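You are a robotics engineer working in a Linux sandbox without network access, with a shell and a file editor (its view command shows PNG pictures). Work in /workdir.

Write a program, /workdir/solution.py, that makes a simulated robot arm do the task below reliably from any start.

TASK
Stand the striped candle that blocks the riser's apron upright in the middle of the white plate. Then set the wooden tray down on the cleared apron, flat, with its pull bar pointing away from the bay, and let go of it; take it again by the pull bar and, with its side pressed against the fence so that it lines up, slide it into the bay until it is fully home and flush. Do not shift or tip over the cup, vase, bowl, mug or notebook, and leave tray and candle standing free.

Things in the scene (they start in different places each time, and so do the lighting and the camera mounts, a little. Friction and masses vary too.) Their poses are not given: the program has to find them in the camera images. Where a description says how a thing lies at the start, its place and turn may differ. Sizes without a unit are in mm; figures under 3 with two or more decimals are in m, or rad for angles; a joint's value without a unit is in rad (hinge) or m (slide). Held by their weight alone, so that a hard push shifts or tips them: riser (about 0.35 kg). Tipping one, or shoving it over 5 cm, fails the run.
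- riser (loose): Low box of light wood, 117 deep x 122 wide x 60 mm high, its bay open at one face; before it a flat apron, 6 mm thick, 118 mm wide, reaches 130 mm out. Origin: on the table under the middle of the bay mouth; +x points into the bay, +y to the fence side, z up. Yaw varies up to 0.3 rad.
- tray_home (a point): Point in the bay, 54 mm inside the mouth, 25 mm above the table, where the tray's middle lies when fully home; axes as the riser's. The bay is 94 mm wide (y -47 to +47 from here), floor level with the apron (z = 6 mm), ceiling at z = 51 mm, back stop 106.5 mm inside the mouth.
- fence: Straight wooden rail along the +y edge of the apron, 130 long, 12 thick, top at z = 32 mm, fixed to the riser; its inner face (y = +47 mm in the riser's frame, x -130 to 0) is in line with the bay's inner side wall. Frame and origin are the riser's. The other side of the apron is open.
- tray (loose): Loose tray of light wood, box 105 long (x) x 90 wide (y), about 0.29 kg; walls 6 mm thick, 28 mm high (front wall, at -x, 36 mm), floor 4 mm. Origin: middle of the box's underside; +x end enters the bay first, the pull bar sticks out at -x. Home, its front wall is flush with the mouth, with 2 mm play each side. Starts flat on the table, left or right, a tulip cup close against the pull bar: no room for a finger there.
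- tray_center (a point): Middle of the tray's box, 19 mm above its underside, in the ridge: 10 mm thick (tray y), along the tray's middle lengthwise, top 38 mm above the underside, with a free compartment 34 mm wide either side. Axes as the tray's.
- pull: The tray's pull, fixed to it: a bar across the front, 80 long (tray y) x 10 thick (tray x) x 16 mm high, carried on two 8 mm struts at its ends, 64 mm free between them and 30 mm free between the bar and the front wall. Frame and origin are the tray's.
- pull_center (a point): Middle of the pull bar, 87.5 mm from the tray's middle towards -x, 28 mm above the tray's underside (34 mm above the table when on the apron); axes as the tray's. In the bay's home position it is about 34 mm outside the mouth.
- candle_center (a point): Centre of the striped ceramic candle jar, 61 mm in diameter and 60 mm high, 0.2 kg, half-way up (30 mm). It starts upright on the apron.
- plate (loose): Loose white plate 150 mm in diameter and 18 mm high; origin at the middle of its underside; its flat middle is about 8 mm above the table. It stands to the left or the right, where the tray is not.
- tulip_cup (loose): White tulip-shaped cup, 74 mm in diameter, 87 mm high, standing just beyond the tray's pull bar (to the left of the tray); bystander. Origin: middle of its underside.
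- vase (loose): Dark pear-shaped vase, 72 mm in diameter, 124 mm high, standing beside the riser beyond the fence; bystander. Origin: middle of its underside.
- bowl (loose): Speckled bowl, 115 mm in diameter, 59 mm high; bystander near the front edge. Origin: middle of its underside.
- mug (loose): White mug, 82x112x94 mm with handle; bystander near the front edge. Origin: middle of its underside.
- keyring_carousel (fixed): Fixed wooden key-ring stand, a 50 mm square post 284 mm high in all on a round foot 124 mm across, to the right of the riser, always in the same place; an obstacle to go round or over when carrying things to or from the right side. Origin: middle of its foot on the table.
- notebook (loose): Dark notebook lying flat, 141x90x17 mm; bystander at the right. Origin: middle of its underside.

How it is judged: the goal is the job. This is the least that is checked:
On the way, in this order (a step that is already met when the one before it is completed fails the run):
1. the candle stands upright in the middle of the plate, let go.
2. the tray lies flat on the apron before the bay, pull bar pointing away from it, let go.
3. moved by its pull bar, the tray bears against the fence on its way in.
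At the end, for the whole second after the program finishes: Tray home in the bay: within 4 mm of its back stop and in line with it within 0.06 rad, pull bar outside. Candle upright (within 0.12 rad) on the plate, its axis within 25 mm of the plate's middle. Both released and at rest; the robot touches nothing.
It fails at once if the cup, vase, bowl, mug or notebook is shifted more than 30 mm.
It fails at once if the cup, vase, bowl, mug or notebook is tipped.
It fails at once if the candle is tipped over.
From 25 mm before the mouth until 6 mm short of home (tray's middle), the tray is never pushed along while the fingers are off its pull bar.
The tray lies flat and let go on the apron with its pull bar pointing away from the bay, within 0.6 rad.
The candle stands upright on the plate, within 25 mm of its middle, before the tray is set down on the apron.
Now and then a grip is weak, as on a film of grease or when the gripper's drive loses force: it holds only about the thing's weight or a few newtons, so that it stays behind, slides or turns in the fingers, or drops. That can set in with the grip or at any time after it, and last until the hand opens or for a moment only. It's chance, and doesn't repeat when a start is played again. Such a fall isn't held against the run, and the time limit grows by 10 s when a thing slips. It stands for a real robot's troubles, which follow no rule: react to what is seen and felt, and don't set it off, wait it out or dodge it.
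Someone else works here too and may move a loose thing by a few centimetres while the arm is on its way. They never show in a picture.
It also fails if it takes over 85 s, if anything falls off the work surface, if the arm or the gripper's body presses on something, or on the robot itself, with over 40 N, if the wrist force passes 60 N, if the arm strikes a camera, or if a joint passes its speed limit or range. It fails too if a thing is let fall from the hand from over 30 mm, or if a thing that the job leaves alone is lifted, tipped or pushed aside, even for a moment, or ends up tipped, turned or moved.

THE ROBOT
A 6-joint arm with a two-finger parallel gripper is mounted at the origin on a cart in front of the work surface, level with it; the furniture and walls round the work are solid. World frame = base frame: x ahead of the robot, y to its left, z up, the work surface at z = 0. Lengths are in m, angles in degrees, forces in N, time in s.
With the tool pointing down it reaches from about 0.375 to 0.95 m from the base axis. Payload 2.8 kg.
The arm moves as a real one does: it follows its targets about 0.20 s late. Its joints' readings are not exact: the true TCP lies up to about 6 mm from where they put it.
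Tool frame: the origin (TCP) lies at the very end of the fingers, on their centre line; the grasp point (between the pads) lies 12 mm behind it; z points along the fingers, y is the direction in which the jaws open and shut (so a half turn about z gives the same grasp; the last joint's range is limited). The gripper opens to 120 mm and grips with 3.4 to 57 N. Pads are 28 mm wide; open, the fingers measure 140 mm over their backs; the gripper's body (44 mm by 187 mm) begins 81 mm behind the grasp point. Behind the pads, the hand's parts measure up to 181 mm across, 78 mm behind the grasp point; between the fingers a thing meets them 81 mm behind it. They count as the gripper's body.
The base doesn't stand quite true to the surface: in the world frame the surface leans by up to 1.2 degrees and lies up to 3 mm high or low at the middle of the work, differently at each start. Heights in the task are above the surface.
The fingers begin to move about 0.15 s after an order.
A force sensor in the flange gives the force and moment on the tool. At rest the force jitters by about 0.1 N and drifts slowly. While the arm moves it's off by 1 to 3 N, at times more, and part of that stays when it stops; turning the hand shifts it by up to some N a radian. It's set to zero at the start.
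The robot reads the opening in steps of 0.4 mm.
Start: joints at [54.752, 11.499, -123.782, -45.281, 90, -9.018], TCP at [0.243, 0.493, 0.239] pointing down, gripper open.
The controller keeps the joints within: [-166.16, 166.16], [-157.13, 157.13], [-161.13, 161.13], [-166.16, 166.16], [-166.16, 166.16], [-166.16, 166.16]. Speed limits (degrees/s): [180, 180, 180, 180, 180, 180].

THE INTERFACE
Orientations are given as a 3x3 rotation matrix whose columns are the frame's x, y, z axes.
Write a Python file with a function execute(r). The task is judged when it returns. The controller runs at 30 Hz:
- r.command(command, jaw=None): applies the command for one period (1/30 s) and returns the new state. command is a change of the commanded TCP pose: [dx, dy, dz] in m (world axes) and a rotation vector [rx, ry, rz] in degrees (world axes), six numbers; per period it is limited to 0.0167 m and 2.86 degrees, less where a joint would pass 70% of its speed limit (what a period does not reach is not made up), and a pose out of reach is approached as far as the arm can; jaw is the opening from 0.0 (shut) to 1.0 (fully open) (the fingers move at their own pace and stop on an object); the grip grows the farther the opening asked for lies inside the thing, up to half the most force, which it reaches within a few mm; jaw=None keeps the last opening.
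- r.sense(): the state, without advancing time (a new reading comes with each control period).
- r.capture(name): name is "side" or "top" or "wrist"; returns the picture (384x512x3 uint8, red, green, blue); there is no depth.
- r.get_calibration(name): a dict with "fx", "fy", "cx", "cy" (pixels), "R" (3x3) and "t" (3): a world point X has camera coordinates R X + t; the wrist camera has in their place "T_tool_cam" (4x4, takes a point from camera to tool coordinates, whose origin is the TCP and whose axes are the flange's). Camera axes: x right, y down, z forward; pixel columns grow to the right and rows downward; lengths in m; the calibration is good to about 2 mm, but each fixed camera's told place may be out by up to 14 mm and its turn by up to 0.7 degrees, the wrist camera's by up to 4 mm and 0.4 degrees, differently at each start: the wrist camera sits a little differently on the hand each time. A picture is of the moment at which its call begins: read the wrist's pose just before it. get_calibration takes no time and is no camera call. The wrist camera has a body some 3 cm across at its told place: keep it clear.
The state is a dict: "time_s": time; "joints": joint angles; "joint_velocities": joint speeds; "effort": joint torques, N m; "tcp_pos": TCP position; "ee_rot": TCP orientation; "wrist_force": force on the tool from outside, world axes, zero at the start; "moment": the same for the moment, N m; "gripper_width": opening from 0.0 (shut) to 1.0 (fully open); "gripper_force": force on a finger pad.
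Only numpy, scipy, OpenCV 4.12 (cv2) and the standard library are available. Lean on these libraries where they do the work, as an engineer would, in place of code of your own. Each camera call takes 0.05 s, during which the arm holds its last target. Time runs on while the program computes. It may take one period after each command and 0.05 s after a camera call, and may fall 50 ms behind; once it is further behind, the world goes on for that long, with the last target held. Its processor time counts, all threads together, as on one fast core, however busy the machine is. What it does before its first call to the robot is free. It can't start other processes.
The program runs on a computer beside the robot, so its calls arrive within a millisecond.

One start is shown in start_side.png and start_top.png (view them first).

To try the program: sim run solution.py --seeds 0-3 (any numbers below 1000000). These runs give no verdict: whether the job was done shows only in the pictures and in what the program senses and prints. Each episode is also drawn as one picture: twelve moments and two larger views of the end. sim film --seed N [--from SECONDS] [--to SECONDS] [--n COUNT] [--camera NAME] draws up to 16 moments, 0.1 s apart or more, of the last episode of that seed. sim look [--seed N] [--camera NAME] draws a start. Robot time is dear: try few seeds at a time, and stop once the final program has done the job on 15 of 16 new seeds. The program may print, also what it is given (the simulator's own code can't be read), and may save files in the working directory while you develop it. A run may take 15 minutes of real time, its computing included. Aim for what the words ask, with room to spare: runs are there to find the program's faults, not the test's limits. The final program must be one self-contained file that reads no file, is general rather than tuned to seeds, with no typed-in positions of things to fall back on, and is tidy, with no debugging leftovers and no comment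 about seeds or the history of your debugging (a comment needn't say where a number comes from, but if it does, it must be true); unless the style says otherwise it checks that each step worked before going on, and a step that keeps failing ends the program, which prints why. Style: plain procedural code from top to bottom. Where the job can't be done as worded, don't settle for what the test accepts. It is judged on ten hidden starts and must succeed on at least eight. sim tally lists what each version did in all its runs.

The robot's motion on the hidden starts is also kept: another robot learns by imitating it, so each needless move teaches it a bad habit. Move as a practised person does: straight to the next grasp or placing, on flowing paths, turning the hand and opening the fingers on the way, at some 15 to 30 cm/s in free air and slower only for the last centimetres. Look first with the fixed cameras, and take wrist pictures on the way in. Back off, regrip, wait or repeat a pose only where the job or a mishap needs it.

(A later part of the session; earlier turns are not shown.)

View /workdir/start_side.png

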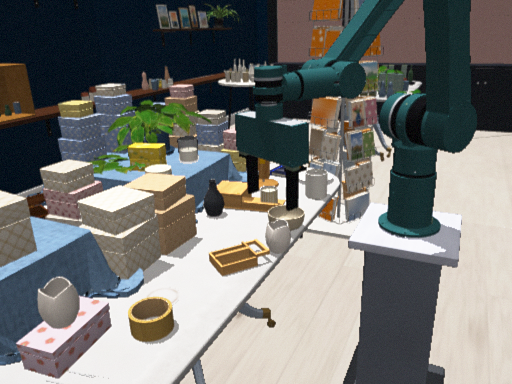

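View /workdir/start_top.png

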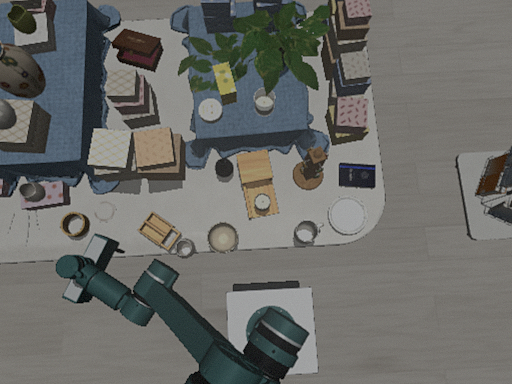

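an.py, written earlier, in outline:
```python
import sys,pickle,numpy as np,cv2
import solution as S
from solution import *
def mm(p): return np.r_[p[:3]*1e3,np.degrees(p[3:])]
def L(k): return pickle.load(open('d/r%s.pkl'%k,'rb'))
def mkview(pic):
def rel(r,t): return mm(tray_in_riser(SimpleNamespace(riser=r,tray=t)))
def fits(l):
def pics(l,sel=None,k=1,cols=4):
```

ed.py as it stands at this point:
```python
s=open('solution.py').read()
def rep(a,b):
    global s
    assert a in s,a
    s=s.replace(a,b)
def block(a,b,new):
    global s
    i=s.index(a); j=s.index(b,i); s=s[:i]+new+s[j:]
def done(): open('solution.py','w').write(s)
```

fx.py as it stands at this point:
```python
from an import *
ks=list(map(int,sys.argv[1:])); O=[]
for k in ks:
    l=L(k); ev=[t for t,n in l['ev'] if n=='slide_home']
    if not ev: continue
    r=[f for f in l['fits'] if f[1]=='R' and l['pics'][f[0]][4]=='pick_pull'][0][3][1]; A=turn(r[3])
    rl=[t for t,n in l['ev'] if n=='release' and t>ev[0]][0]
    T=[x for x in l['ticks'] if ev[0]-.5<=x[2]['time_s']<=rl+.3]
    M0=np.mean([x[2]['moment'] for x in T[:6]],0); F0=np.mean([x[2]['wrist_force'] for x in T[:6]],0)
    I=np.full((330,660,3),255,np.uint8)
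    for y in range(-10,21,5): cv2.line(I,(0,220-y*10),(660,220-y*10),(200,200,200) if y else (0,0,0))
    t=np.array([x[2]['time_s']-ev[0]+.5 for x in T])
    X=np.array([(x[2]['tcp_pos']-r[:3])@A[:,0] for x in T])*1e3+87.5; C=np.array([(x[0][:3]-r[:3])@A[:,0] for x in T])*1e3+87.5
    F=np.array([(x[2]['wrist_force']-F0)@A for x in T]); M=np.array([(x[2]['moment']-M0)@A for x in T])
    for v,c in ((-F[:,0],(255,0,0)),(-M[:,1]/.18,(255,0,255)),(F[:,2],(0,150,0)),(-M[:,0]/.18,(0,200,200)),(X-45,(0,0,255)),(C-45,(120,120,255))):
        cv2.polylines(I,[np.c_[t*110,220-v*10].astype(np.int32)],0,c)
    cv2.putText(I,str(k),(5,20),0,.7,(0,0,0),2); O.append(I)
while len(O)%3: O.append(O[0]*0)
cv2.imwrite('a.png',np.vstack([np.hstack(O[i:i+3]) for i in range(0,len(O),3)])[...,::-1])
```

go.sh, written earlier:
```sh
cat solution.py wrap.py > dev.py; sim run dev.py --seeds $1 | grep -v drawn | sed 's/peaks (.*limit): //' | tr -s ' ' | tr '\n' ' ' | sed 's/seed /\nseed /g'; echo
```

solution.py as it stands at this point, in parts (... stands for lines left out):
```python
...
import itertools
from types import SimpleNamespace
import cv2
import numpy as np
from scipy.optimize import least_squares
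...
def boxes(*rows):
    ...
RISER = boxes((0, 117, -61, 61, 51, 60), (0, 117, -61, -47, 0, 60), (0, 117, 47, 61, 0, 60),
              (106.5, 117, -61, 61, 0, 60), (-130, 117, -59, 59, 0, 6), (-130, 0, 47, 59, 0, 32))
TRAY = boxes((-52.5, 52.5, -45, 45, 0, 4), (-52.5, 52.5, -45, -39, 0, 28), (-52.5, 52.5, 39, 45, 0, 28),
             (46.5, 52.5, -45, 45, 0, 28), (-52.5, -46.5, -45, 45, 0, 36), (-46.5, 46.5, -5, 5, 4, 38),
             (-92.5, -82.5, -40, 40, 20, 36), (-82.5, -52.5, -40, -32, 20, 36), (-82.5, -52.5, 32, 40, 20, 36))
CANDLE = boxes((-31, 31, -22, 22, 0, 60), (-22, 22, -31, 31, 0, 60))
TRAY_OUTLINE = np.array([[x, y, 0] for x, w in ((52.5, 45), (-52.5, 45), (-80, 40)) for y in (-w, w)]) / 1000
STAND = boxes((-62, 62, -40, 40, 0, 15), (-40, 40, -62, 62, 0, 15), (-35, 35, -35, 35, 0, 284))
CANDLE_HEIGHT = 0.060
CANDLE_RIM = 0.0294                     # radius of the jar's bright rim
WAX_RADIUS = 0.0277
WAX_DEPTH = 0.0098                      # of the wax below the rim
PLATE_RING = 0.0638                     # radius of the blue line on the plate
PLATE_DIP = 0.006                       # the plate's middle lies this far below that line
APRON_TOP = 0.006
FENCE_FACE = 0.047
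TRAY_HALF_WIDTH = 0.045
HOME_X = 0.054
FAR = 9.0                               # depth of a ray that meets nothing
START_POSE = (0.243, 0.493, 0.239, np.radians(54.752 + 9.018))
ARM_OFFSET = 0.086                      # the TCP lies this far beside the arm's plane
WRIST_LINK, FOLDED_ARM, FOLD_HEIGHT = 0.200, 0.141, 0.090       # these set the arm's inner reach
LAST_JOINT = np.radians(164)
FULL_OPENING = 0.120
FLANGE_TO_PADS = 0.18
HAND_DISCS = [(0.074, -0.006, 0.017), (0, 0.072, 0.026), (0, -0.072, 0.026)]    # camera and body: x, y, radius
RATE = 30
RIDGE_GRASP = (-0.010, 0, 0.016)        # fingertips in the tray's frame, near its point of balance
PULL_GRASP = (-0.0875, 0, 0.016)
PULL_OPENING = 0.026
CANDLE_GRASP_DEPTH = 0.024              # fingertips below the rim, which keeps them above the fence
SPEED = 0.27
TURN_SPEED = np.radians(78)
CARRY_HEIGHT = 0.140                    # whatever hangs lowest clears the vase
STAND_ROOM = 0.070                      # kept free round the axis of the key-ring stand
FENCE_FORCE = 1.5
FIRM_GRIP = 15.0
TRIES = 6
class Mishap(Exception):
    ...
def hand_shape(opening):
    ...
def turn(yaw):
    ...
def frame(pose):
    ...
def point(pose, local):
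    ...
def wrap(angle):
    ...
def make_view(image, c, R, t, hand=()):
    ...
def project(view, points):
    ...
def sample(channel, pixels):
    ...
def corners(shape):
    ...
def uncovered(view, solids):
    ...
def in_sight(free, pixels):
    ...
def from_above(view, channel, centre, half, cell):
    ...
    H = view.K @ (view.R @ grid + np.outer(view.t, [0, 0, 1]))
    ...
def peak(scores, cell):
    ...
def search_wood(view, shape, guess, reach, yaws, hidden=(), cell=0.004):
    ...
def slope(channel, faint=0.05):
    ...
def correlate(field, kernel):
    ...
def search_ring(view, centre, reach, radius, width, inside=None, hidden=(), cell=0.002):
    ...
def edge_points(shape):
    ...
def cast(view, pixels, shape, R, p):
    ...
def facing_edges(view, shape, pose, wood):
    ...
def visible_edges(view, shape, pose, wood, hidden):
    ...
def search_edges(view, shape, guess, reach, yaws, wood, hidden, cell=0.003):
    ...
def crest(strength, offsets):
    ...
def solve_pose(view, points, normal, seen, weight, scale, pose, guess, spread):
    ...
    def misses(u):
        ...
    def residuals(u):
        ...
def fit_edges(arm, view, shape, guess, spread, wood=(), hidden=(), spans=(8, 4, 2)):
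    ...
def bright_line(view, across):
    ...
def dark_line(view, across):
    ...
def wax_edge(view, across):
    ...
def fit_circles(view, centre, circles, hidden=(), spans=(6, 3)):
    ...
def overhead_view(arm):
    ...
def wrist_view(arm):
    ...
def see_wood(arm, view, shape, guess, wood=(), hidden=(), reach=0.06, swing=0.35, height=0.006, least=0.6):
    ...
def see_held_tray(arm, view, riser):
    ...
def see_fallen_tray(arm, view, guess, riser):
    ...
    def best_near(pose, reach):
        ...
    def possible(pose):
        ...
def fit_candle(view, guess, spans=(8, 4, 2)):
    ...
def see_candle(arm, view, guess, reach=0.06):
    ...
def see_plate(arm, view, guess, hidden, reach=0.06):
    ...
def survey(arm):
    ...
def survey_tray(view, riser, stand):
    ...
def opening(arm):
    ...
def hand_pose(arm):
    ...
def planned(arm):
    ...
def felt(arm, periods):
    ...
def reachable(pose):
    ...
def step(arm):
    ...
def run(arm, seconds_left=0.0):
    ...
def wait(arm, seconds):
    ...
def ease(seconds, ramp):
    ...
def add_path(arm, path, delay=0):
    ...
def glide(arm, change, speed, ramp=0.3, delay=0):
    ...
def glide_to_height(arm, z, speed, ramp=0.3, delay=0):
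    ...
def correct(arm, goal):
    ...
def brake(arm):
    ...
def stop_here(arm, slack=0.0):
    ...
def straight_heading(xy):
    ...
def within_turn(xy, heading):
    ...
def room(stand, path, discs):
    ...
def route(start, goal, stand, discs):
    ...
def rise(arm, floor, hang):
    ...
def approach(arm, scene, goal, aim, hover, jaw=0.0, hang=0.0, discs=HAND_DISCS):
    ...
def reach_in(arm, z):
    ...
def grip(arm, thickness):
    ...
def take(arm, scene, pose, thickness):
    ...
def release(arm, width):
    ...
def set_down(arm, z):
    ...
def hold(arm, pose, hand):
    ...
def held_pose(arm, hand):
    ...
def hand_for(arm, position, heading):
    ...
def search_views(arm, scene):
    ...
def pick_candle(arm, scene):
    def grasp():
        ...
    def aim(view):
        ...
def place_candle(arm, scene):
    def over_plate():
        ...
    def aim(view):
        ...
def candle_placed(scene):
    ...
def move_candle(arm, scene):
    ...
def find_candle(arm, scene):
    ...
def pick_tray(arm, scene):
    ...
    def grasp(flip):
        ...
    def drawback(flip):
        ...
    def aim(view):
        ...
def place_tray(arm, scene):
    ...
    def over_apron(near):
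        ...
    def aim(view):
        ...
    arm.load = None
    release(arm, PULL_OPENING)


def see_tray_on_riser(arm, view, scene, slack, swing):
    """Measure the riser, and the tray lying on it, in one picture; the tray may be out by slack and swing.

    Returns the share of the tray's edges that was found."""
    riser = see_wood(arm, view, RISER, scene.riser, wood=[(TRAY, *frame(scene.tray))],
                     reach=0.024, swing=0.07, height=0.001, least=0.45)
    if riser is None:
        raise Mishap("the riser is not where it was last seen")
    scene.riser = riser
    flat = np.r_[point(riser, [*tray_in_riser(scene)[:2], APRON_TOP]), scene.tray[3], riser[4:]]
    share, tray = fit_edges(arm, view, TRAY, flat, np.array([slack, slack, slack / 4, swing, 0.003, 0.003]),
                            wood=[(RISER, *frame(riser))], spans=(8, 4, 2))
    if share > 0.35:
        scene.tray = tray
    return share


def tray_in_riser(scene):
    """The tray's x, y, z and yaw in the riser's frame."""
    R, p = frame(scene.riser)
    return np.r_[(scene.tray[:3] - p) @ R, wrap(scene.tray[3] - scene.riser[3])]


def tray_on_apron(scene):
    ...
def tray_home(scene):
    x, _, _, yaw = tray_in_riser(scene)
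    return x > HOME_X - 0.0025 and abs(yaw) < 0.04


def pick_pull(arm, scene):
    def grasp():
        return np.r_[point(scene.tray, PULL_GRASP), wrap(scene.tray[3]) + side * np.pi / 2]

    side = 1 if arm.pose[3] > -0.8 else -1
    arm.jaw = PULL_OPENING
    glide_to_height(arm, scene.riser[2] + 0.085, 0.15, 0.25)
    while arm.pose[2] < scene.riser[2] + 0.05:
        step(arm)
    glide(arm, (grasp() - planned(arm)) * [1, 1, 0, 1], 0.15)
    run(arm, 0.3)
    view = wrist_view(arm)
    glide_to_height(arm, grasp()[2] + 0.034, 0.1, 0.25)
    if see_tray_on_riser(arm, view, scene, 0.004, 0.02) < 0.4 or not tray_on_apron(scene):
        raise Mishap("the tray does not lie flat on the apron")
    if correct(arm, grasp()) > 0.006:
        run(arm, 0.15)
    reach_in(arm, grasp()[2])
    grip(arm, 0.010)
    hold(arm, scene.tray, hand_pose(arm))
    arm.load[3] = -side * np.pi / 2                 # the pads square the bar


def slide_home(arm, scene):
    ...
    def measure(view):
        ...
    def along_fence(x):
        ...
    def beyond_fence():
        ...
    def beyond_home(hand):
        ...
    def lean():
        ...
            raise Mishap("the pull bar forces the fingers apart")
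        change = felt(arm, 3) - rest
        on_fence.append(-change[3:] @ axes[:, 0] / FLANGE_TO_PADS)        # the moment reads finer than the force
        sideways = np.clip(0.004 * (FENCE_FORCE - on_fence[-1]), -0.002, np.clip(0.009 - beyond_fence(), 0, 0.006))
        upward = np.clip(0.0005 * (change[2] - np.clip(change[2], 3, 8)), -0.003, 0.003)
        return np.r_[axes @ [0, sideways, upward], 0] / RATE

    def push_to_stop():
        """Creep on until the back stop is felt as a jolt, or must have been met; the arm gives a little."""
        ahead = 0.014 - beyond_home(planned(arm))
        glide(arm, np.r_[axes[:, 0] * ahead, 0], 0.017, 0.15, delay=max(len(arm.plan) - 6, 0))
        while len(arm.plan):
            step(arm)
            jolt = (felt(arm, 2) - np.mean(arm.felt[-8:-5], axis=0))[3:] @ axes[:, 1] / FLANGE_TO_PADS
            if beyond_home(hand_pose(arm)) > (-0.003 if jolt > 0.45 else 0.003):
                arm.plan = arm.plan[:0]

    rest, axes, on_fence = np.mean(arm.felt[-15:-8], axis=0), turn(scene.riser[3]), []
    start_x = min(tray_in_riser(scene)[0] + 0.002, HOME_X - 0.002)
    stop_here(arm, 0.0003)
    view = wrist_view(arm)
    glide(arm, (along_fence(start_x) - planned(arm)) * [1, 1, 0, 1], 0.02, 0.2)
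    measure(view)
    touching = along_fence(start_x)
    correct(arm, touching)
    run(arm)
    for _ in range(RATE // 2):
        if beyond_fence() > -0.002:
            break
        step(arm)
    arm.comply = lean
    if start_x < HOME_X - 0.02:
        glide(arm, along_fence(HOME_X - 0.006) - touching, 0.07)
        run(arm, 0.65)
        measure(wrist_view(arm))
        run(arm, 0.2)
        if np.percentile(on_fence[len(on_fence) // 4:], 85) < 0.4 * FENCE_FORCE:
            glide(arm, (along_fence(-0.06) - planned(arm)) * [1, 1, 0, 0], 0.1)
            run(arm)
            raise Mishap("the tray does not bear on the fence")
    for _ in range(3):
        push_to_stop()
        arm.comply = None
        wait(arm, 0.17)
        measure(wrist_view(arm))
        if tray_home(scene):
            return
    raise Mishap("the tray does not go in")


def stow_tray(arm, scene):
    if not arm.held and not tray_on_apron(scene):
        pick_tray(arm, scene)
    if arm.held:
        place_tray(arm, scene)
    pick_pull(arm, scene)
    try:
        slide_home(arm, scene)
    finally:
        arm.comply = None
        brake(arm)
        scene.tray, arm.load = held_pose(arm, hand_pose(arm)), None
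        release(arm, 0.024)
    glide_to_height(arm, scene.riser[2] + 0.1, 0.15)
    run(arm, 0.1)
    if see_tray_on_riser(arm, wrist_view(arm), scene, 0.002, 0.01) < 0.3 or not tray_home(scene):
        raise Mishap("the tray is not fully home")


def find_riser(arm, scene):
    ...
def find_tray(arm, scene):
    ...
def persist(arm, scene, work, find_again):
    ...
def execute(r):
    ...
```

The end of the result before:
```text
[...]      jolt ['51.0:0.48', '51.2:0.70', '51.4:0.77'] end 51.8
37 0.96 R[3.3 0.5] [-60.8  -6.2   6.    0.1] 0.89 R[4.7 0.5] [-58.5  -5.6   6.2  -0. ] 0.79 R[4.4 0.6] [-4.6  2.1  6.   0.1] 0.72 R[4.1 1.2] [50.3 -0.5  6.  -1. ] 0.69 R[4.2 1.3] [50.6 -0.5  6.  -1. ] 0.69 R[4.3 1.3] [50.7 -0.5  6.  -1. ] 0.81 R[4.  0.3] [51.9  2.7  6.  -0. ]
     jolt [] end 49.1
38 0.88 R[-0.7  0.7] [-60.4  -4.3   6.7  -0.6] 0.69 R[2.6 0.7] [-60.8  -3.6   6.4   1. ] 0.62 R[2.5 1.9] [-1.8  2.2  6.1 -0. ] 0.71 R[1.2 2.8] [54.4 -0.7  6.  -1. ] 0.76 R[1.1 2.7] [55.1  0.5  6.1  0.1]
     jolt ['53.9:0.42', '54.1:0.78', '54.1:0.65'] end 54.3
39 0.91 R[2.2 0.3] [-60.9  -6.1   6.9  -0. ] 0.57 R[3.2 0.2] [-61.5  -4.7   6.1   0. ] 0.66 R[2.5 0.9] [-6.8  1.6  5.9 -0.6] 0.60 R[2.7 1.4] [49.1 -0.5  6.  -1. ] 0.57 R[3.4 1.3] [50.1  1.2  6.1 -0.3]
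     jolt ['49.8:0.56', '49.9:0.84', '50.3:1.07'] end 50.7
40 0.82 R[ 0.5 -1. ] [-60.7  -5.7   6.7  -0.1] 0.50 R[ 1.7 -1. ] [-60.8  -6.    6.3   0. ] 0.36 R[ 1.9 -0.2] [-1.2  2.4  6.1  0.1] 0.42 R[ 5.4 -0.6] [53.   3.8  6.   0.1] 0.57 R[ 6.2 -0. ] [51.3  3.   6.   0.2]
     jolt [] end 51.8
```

```bash
cd /workdir && export OPENBLAS_NUM_THREADS=1; cat > t9.py <<'E'
from an import *
S.step=lambda a:None
for k in map(int,sys.argv[1:]):
  l=L(k); print('==',k)
  for i,pic in enumerate(l['pics']):
    F=[f for f in l['fits'] if f[0]==i]
    if pic[4] not in('slide_home','') or i<11: continue
    v=mkview(pic); r=max([f for f in F if f[1]=='R'],key=lambda f:f[3][0])[3][1]; t=[f for f in F if f[1]=='T'][0][3][1]
    out=[]
    for spans in (8,4,2),(14,7,3,2):
      for dx in -.006,-.003,0,.003,.006:
        x,y=rel(r,t)[:2]/1e3; g=np.r_[point(r,[x+dx,y,.006]),t[3],r[4:]]
        sh,p=fit_edges(None,v,TRAY,g,np.array([.003,.002,.0005,.005,.003,.003]),wood=[(RISER,*frame(r))],spans=spans)
        out.append('%.2f:%5.1f'%(sh,rel(r,p)[0]))
      out.append('|')
    print(i,*out)
    if pic[4]=='': break
E
python3 t9.py 28 35 36 38 39 40
```

```text
== 28
11 0.62:-65.8 0.81:-59.7 0.80:-59.7 0.80:-59.6 0.54:-54.4 | 0.79:-59.8 0.80:-59.8 0.79:-59.7 0.79:-59.7 0.79:-59.6 |
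12 0.62: -9.1 0.77: -2.9 0.77: -2.9 0.77: -2.8 0.59:  5.1 | 0.61: -9.1 0.75: -2.9 0.75: -2.9 0.74: -2.8 0.58:  5.1 |
13 0.36: 46.2 0.71: 52.4 0.71: 52.5 0.69: 52.5 0.70: 60.2 | 0.38: 46.2 0.71: 52.4 0.71: 52.5 0.68: 52.5 0.70: 60.2 |
14 0.53: 50.7 0.60: 51.8 0.65: 52.8 0.68: 53.1 0.65: 61.4 | 0.64: 51.7 0.75: 52.5 0.63: 52.9 0.60: 53.1 0.62: 61.7 |
== 35
11 0.47:-67.8 0.65:-60.4 0.62:-60.2 0.64:-60.2 0.46:-51.7 | 0.66:-60.3 0.66:-60.2 0.62:-60.2 0.64:-60.1 0.56:-50.1 |
12 0.52:-11.6 0.58: -9.1 0.71: -4.5 0.77: -4.4 0.44:  1.0 | 0.54:-11.7 0.56:-11.4 0.70: -4.5 0.74: -4.5 0.50:  6.0 |
13 0.43: 43.0 0.58: 51.3 0.63: 51.4 0.63: 51.5 0.53: 59.4 | 0.38: 43.1 0.65: 51.3 0.63: 51.4 0.63: 51.5 0.61: 51.6 |
14 0.40: 44.0 0.66: 52.1 0.67: 52.2 0.58: 52.3 0.47: 60.1 | 0.41: 44.0 0.41: 44.0 0.64: 52.2 0.66: 52.3 0.62: 52.3 |
15 0.51: 47.0 0.66: 53.0 0.69: 53.1 0.66: 53.2 0.45: 62.2 | 0.53: 46.8 0.49: 47.1 0.65: 53.1 0.64: 53.2 0.49: 61.9 |
== 36
11 0.63:-65.1 0.84:-59.1 0.84:-59.1 0.84:-59.1 0.70:-53.3 | 0.84:-59.2 0.84:-59.2 0.84:-59.1 0.84:-59.1 0.84:-59.1 |
12 0.61: -7.1 0.79: -1.0 0.79: -1.0 0.76: -0.9 0.59:  4.8 | 0.62: -7.1 0.79: -1.0 0.78: -1.0 0.76: -0.9 0.76: -0.9 |
13 0.53: 47.5 0.61: 53.6 0.59: 53.7 0.66: 53.7 0.47: 59.9 | 0.47: 47.4 0.54: 53.6 0.54: 53.6 0.68: 53.7 0.68: 53.8 |
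14 0.64: 43.1 0.87: 53.3 0.88: 53.3 0.88: 53.4 0.86: 53.4 | 0.62: 43.1 0.86: 53.2 0.88: 53.3 0.86: 53.4 0.85: 53.4 |
== 38
11 0.57:-67.5 0.68:-61.7 0.65:-60.9 0.64:-60.8 0.61:-56.5 | 0.66:-62.3 0.68:-62.2 0.69:-61.6 0.71:-61.6 0.60:-56.5 |
12 0.51:-11.2 0.53: -2.6 0.54: -2.5 0.56: -2.4 0.44:  2.8 | 0.51:-11.2 0.54: -2.6 0.53: -2.5 0.56: -2.4 0.43:  2.8 |
13 0.43: 44.9 0.46: 54.3 0.49: 54.5 0.51: 54.5 0.39: 61.5 | 0.31: 49.3 0.52: 54.3 0.49: 54.5 0.49: 54.5 0.49: 54.6 |
14 0.44: 48.3 0.64: 54.6 0.65: 54.7 0.75: 54.8 0.58: 62.7 | 0.48: 45.2 0.67: 54.5 0.67: 54.7 0.64: 54.8 0.65: 62.6 |
== 39
11 0.53:-62.4 0.74:-56.9 0.76:-56.4 0.70:-56.4 0.72:-56.3 | 0.71:-57.0 0.71:-57.0 0.75:-56.5 0.71:-56.4 0.72:-56.3 |
12 0.65: -7.8 0.78: -1.9 0.78: -1.8 0.75: -1.7 0.70:  3.3 | 0.66: -7.7 0.77: -1.9 0.77: -1.8 0.76: -1.7 0.78: -1.7 |
13 0.61: 49.1 0.86: 55.3 0.81: 55.5 0.67: 55.6 0.67: 55.7 | 0.61: 49.1 0.50: 50.4 0.71: 55.6 0.67: 55.6 0.67: 55.7 |
14 0.53: 50.0 0.53: 52.4 0.89: 55.0 0.89: 55.0 0.72: 64.6 | 0.55: 50.0 0.47: 50.0 0.54: 52.5 0.88: 55.0 0.69: 64.5 |
== 40
11 0.46:-62.2 0.50:-60.7 0.49:-60.6 0.49:-60.5 0.44:-53.0 | 0.49:-60.8 0.48:-60.7 0.48:-60.6 0.51:-59.6 0.49:-59.3 |
12 0.29:-10.5 0.33: -2.6 0.40: -1.2 0.39: -1.1 0.27:  3.0 | 0.32:-10.5 0.33: -2.7 0.40: -1.2 0.40: -1.1 0.42: -1.1 |
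13 0.23: 49.3 0.27: 57.1 0.46: 58.5 0.45: 58.6 0.45: 58.6 | 0.15: 49.2 0.45: 58.3 0.46: 58.5 0.46: 58.6 0.45: 58.6 |
14 0.29: 45.0 0.40: 50.9 0.52: 51.0 0.57: 51.5 0.58: 51.6 | 0.29: 45.0 0.43: 50.9 0.45: 51.0 0.52: 51.1 0.49: 51.7 |
```

```bash
cd /workdir && export OPENBLAS_NUM_THREADS=1; cat > e2.py <<'E'
from ed import *
block('''    flat = np.r_[point(riser, [*tray_in''','def tray_in_riser','''    x, y = tray_in_riser(scene)[:2]
    spread, best = np.array([slack, slack, slack / 4, swing, 0.003, 0.003]), 0.3
    for shift in 0, 0.004, -0.004:                  # the tray's edges lie close together and can be mistaken
        flat = np.r_[point(riser, [x + shift, y, APRON_TOP]), scene.tray[3], riser[4:]]
        share, tray = fit_edges(arm, view, TRAY, flat, spread, wood=[(RISER, *frame(riser))])
        if share > best + 0.03:
            best, scene.tray = share, tray
        if best > 0.75:
            break
    return best > 0.3


''')
rep("Returns the share of the tray's edges that was found.","Returns whether the tray was made out.")
rep("if see_tray_on_riser(arm, view, scene, 0.004, 0.02) < 0.4 or not tray_on_apron(scene):","if not (see_tray_on_riser(arm, view, scene, 0.004, 0.02) and tray_on_apron(scene)):")
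rep("if see_tray_on_riser(arm, wrist_view(arm), scene, 0.002, 0.01) < 0.3 or not tray_home(scene):","if not (see_tray_on_riser(arm, wrist_view(arm), scene, 0.002, 0.01) and tray_home(scene)):")
block('    def push_to_stop','    rest, axes, on_fence','''    def push_to_stop():
        """Creep on until the back stop must have been met. Returns whether it was felt as a jolt."""
        ahead = 0.014 - beyond_home(planned(arm))           # the arm gives a little under the load
        glide(arm, np.r_[axes[:, 0] * ahead, 0], 0.017, 0.15, delay=max(len(arm.plan) - 6, 0))
        met = False
        while len(arm.plan) and not met and beyond_home(hand_pose(arm)) < 0.003:
            step(arm)
            jolt = (felt(arm, 2) - np.mean(arm.felt[-8:-5], axis=0))[3:] @ axes[:, 1] / FLANGE_TO_PADS
            met = jolt > 0.45 and beyond_home(hand_pose(arm)) > -0.003
        arm.plan, arm.comply = arm.plan[:0], None
        wait(arm, 0.1)
        return met

''')
rep('''        push_to_stop()
        arm.comply = None
        wait(arm, 0.17)
''','''        if push_to_stop():
            return
''')
rep("        run(arm, 0.65)\n        measure","        run(arm, 0.85)\n        measure")
done()
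E
python3 e2.py; python3 t8.py 26 27 28 29 30 32 35 36 37 38 39 40 | grep -v jolt
```

```text
26 1.00 R[ 5.5 -0.4] [-62.9 -10.1   6.5   0. ] 1.00 R[ 6.3 -0.4] [-62.7  -9.7   6.3   0.4] 1.00 R[ 9.9 -0.2] [-7.2  1.9  6.   0. ] 1.00 R[11.2  0.1] [55.6 -2.4  6.  -0.8] 1.00 R[10.9 -0.1] [54.3  1.2  6.  -0.2]
27 1.00 R[1.  0.1] [-60.   -7.9   6.    0.2] 1.00 R[2.  0.2] [-59.9  -8.3   6.1   0. ] 1.00 R[3.5 0.6] [-3.9  2.1  6.  -0.1] 1.00 R[ 4.5 -0.8] [55.3  0.8  6.   0.1] 1.00 R[ 5.7 -0.4] [53.5  0.3  6.   0.1]
28 1.00 R[0.6 0.5] [-60.3  -4.8   6.1  -0.1] 1.00 R[0.1 0.5] [-57.7  -5.    5.9  -0.9] 1.00 R[3.1 0.1] [-2.8  2.8  5.8 -0. ] 1.00 R[4.4 0.3] [52.5  4.3  5.9  0.9] 1.00 R[3.6 0.7] [53.1  4.2  6.   0.5]
29 1.00 R[ 3.  -0.2] [-60.3  -4.4   6.8   0.3] 1.00 R[ 4.5 -0.3] [-59.4  -4.2   6.2   0.8] 1.00 R[ 6.3 -0.7] [-4.4  1.9  6.1  0.3] 1.00 R[ 5.7 -0.9] [55.9  0.9  6.   0.1] 1.00 R[7.  0.1] [54.   1.3  6.   0.2]
30 1.00 R[0.6 0.2] [-61.9  -4.9   6.3  -0.1] 1.00 R[1.7 0.3] [-60.1  -4.8   6.3   0. ] 1.00 R[ 8.2 -0.1] [-10.2   1.6   5.9  -0.1] 1.00 R[8.3 0.1] [54.8  0.8  6.  -0.4] 1.00 R[8.4 0.4] [54.7  0.7  6.1 -0.4]
32 1.00 R[0.3 0.2] [-62.  -11.5   6.2   0.7] 1.00 R[0.7 0.1] [-60.8 -11.4   6.    1.3] 1.00 R[ 0.8 -0.2] [ 0.6  2.4  6.1 -0.7] 1.00 R[ 1.6 -1. ] [55.5  4.5  6.   0.5] 1.00 R[3.  0.3] [54.   1.8  6.1 -0.4]
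35 1.00 R[0.6 0.2] [-61.6  -5.2   5.4  -0.1] 1.00 R[-0.   0.3] [-59.8  -5.4   6.2  -0.2] 1.00 R[ 2.3 -1.2] [-4.7  1.8  6.  -0. ] 1.00 R[ 4.1 -2.1] [51.4  2.2  6.  -0. ] 1.00 R[ 4.1 -2.3] [53.1  2.2  6.  -0. ] 1.00 R[ 4.7 -1.4] [52.7  0.1  6.1 -0.2]
36 1.00 R[ 2.2 -0.2] [-60.8  -8.2   5.8   0.2] 1.00 R[ 3.2 -0.2] [-59.2  -7.    6.4   0.8] 1.00 R[3.2 0.1] [-1.   0.8  6.  -1.2] 1.00 R[4.1 0.1] [53.9 -1.8  6.  -2.2] 1.00 R[4.4 0. ] [53.2 -1.4  6.1 -1.7]
37 1.00 R[3.3 0.5] [-60.8  -6.2   6.    0.1] 1.00 R[4.7 0.5] [-58.5  -5.6   6.2  -0. ] 1.00 R[4.4 0.6] [-4.6  2.1  6.   0.1] 1.00 R[4.1 1.2] [50.3 -0.5  6.  -1. ] 1.00 R[4.2 1.3] [50.4 -0.4  6.  -0.9] 1.00 R[4.3 1.3] [50.7 -0.5  6.  -1. ] 1.00 R[4.  0.3] [51.9  2.8  6.  -0. ]
38 1.00 R[-0.7  0.7] [-60.4  -4.3   6.7  -0.6] 1.00 R[2.6 0.7] [-60.8  -3.6   6.4   1. ] 1.00 R[2.5 1.9] [-1.8  2.2  6.1 -0. ] 1.00 R[1.2 2.8] [54.4 -0.7  6.  -1. ] 1.00 R[1.1 2.7] [55.1  0.5  6.1  0.1]
39 1.00 R[2.2 0.3] [-60.9  -6.1   6.9  -0. ] 1.00 R[3.2 0.2] [-56.8  -4.6   6.3   0.1] 1.00 R[2.5 0.9] [-1.5  1.6  5.9 -0.6] 1.00 R[2.7 1.4] [55.4 -0.6  6.  -1. ] 1.00 R[3.4 1.3] [55.1  1.1  6.1 -0.4]
40 1.00 R[ 0.5 -1. ] [-60.7  -5.7   6.7  -0.1] 1.00 R[ 1.7 -1. ] [-60.8  -6.    6.3   0. ] 1.00 R[ 1.9 -0.2] [-0.9  2.4  5.9  0.1] 1.00 R[ 5.4 -0.6] [53.3  3.8  5.8  0.1] 1.00 R[ 6.2 -0. ] [51.3  3.   6.   0.2]
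```

```bash
cd /workdir && export OPENBLAS_NUM_THREADS=1; sed -i 's/return x > HOME_X - 0.0025 and abs(yaw) < 0.04/return x > HOME_X - 0.0025 and abs(yaw) < 0.05/' solution.py; sh go.sh 101,103,104 2>&1 | tail -20
```

```text

seed 101: ran (27.94 s, 0.14 s of it while the program computed)  {'wrist_N': 12.96, 'joint_speed': 0.43}  printed:  Done: the candle stands on the plate and the tray is home.  log 43 
seed 103: ran (27.93 s, 0.13 s of it while the program computed)  {'wrist_N': 13.75, 'joint_speed': 0.62}; upsets: ['plate was moved 18 mm at 1.1 s']  printed:  Done: the candle stands on the plate and the tray is home.  log 41 
seed 104: ran (27.92 s, 0.13 s of it while the program computed)  {'wrist_N': 11.86, 'joint_speed': 0.43}  printed:  Done: the candle stands on the plate and the tray is home.  log 42 3 run
```

```bash
cd /workdir && export OPENBLAS_NUM_THREADS=1; python3 sm.py 41 42 43 | grep -v '^  [CPT] '; python3 fx.py 41 42 43; sim run --help | head -30
```

View /workdir/a.png

```text
== log 41 T 26.6 grips 3 j6 159 j3 -150
  R [566.   52.    0.   13.8] 2:0.11(-9,-4,-2,-1) 2:0.99(-5,-30,-7,-2) 8:0.94(-3,-28,-5,-1) 9:0.99(-6,-30,-7,-2) 9:0.54(-39,-37,-7,-1) 10:0.69(-3,-27,-6,-2) 10:0.68(-2,-27,-6,-2) 11:0.82(-1,-26,-6,-2) 12:0.76(1,-24,-6,-2) 13:0.88(5,-24,-6,-2)
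  candle-plate 1.00 [ 1.9  0.9 51.8]  tray 10:0.96(-61.1,-5.9,5.9,-0.0) 11:0.84(-58.9,-5.3,6.2,-0.2) 12:0.76(-18.5,2.0,5.9,0.1) 13:0.75(54.5,1.4,6.1,-0.1) 13:0.76(54.6,1.6,6.1,-0.1) 13:0.53(51.3,1.6,6.1,0.1)
  fence N [1.5 1.4 1.3 1.9 2.1 1.7 1.3] Fz [10.6  9.9  9.3  9.6  9.6  7.6  2.6]
== log 42 T 26.6 grips 3 j6 88 j3 -157
  R [554.   28.    0.   -9.2] 1:0.52(1,-7,-2,1) 1:0.84(14,-9,-3,1) 2:0.98(13,-8,-4,1) 8:0.83(14,-12,-7,-0) 9:1.00(13,-8,-5,1) 9:0.63(-14,-4,-5,1) 10:0.78(13,-9,-6,0) 11:0.73(14,-9,-6,0) 11:0.30(16,3,-6,1) 12:0.77(15,-8,-5,0) 13:0.79(18,-7,-6,-0) 14:0.89(20,-6,-5,-0)
  candle-plate 0.98 [ 0.4 -2.2 51.5]  tray 10:0.81(-60.7,-5.5,6.6,0.1) 11:0.53(-60.6,-5.9,6.3,0.2) 11:0.54(-59.4,-6.0,6.1,0.2) 11:0.43(-61.9,-5.9,6.2,0.2) 12:0.44(-14.2,2.3,6.0,0.0) 12:0.44(-14.0,2.3,5.9,0.0) 12:0.42(-15.1,2.5,6.2,0.0) 13:0.50(56.0,1.9,6.0,0.1) 13:0.50(56.3,1.7,5.9,0.1) 13:0.45(55.9,3.8,6.1,0.1) 14:0.62(54.5,2.4,6.0,0.1) 14:0.56(54.7,2.1,5.9,0.1) 14:0.68(53.9,2.3,6.1,0.0)
  fence N [1.8 2.  1.7 1.3 1.5 1.5 0.  0.4] Fz [10.4  9.6  8.7  9.1  8.5  5.1 -2.1 -3.2]
== log 43 T 26.6 grips 3 j6 95 j3 -154
  R [538.   88.    0.    4.6] 1:0.92(-2,-1,-7,-2) 2:0.99(-5,1,-5,-1) 8:0.81(-3,-2,-6,-2) 9:0.99(-5,1,-5,-1) 9:0.97(-21,-0,-5,-1) 10:0.74(-3,2,-5,-1) 11:0.89(-2,2,-5,-2) 11:0.35(-3,14,-5,-2) 12:0.84(-2,2,-5,-1) 12:0.30(-3,17,-5,-1) 13:0.89(2,3,-5,-1)
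  candle-plate 1.00 [ 0.4 -1.3 52.3]  tray 10:0.95(-61.1,-8.1,5.8,0.3) 11:0.84(-59.7,-7.0,6.4,0.8) 12:0.81(-12.8,0.9,6.0,-1.1) 13:0.73(53.6,0.2,6.1,-0.8) 13:0.75(53.9,0.5,6.1,-0.7) 13:0.39(50.4,0.4,6.0,-0.6)
  fence N [0.1 0.1 1.1 1.8 1.3 1.  1.6 0.2] Fz [10.1  9.   8.   9.4 10.1  9.   8.9  9.6]
usage: sim run [-h] [--seeds SEEDS] [--film] program

positional arguments:
  program

options:
  -h, --help     show this help message and exit
  --seeds SEEDS
  --film
```

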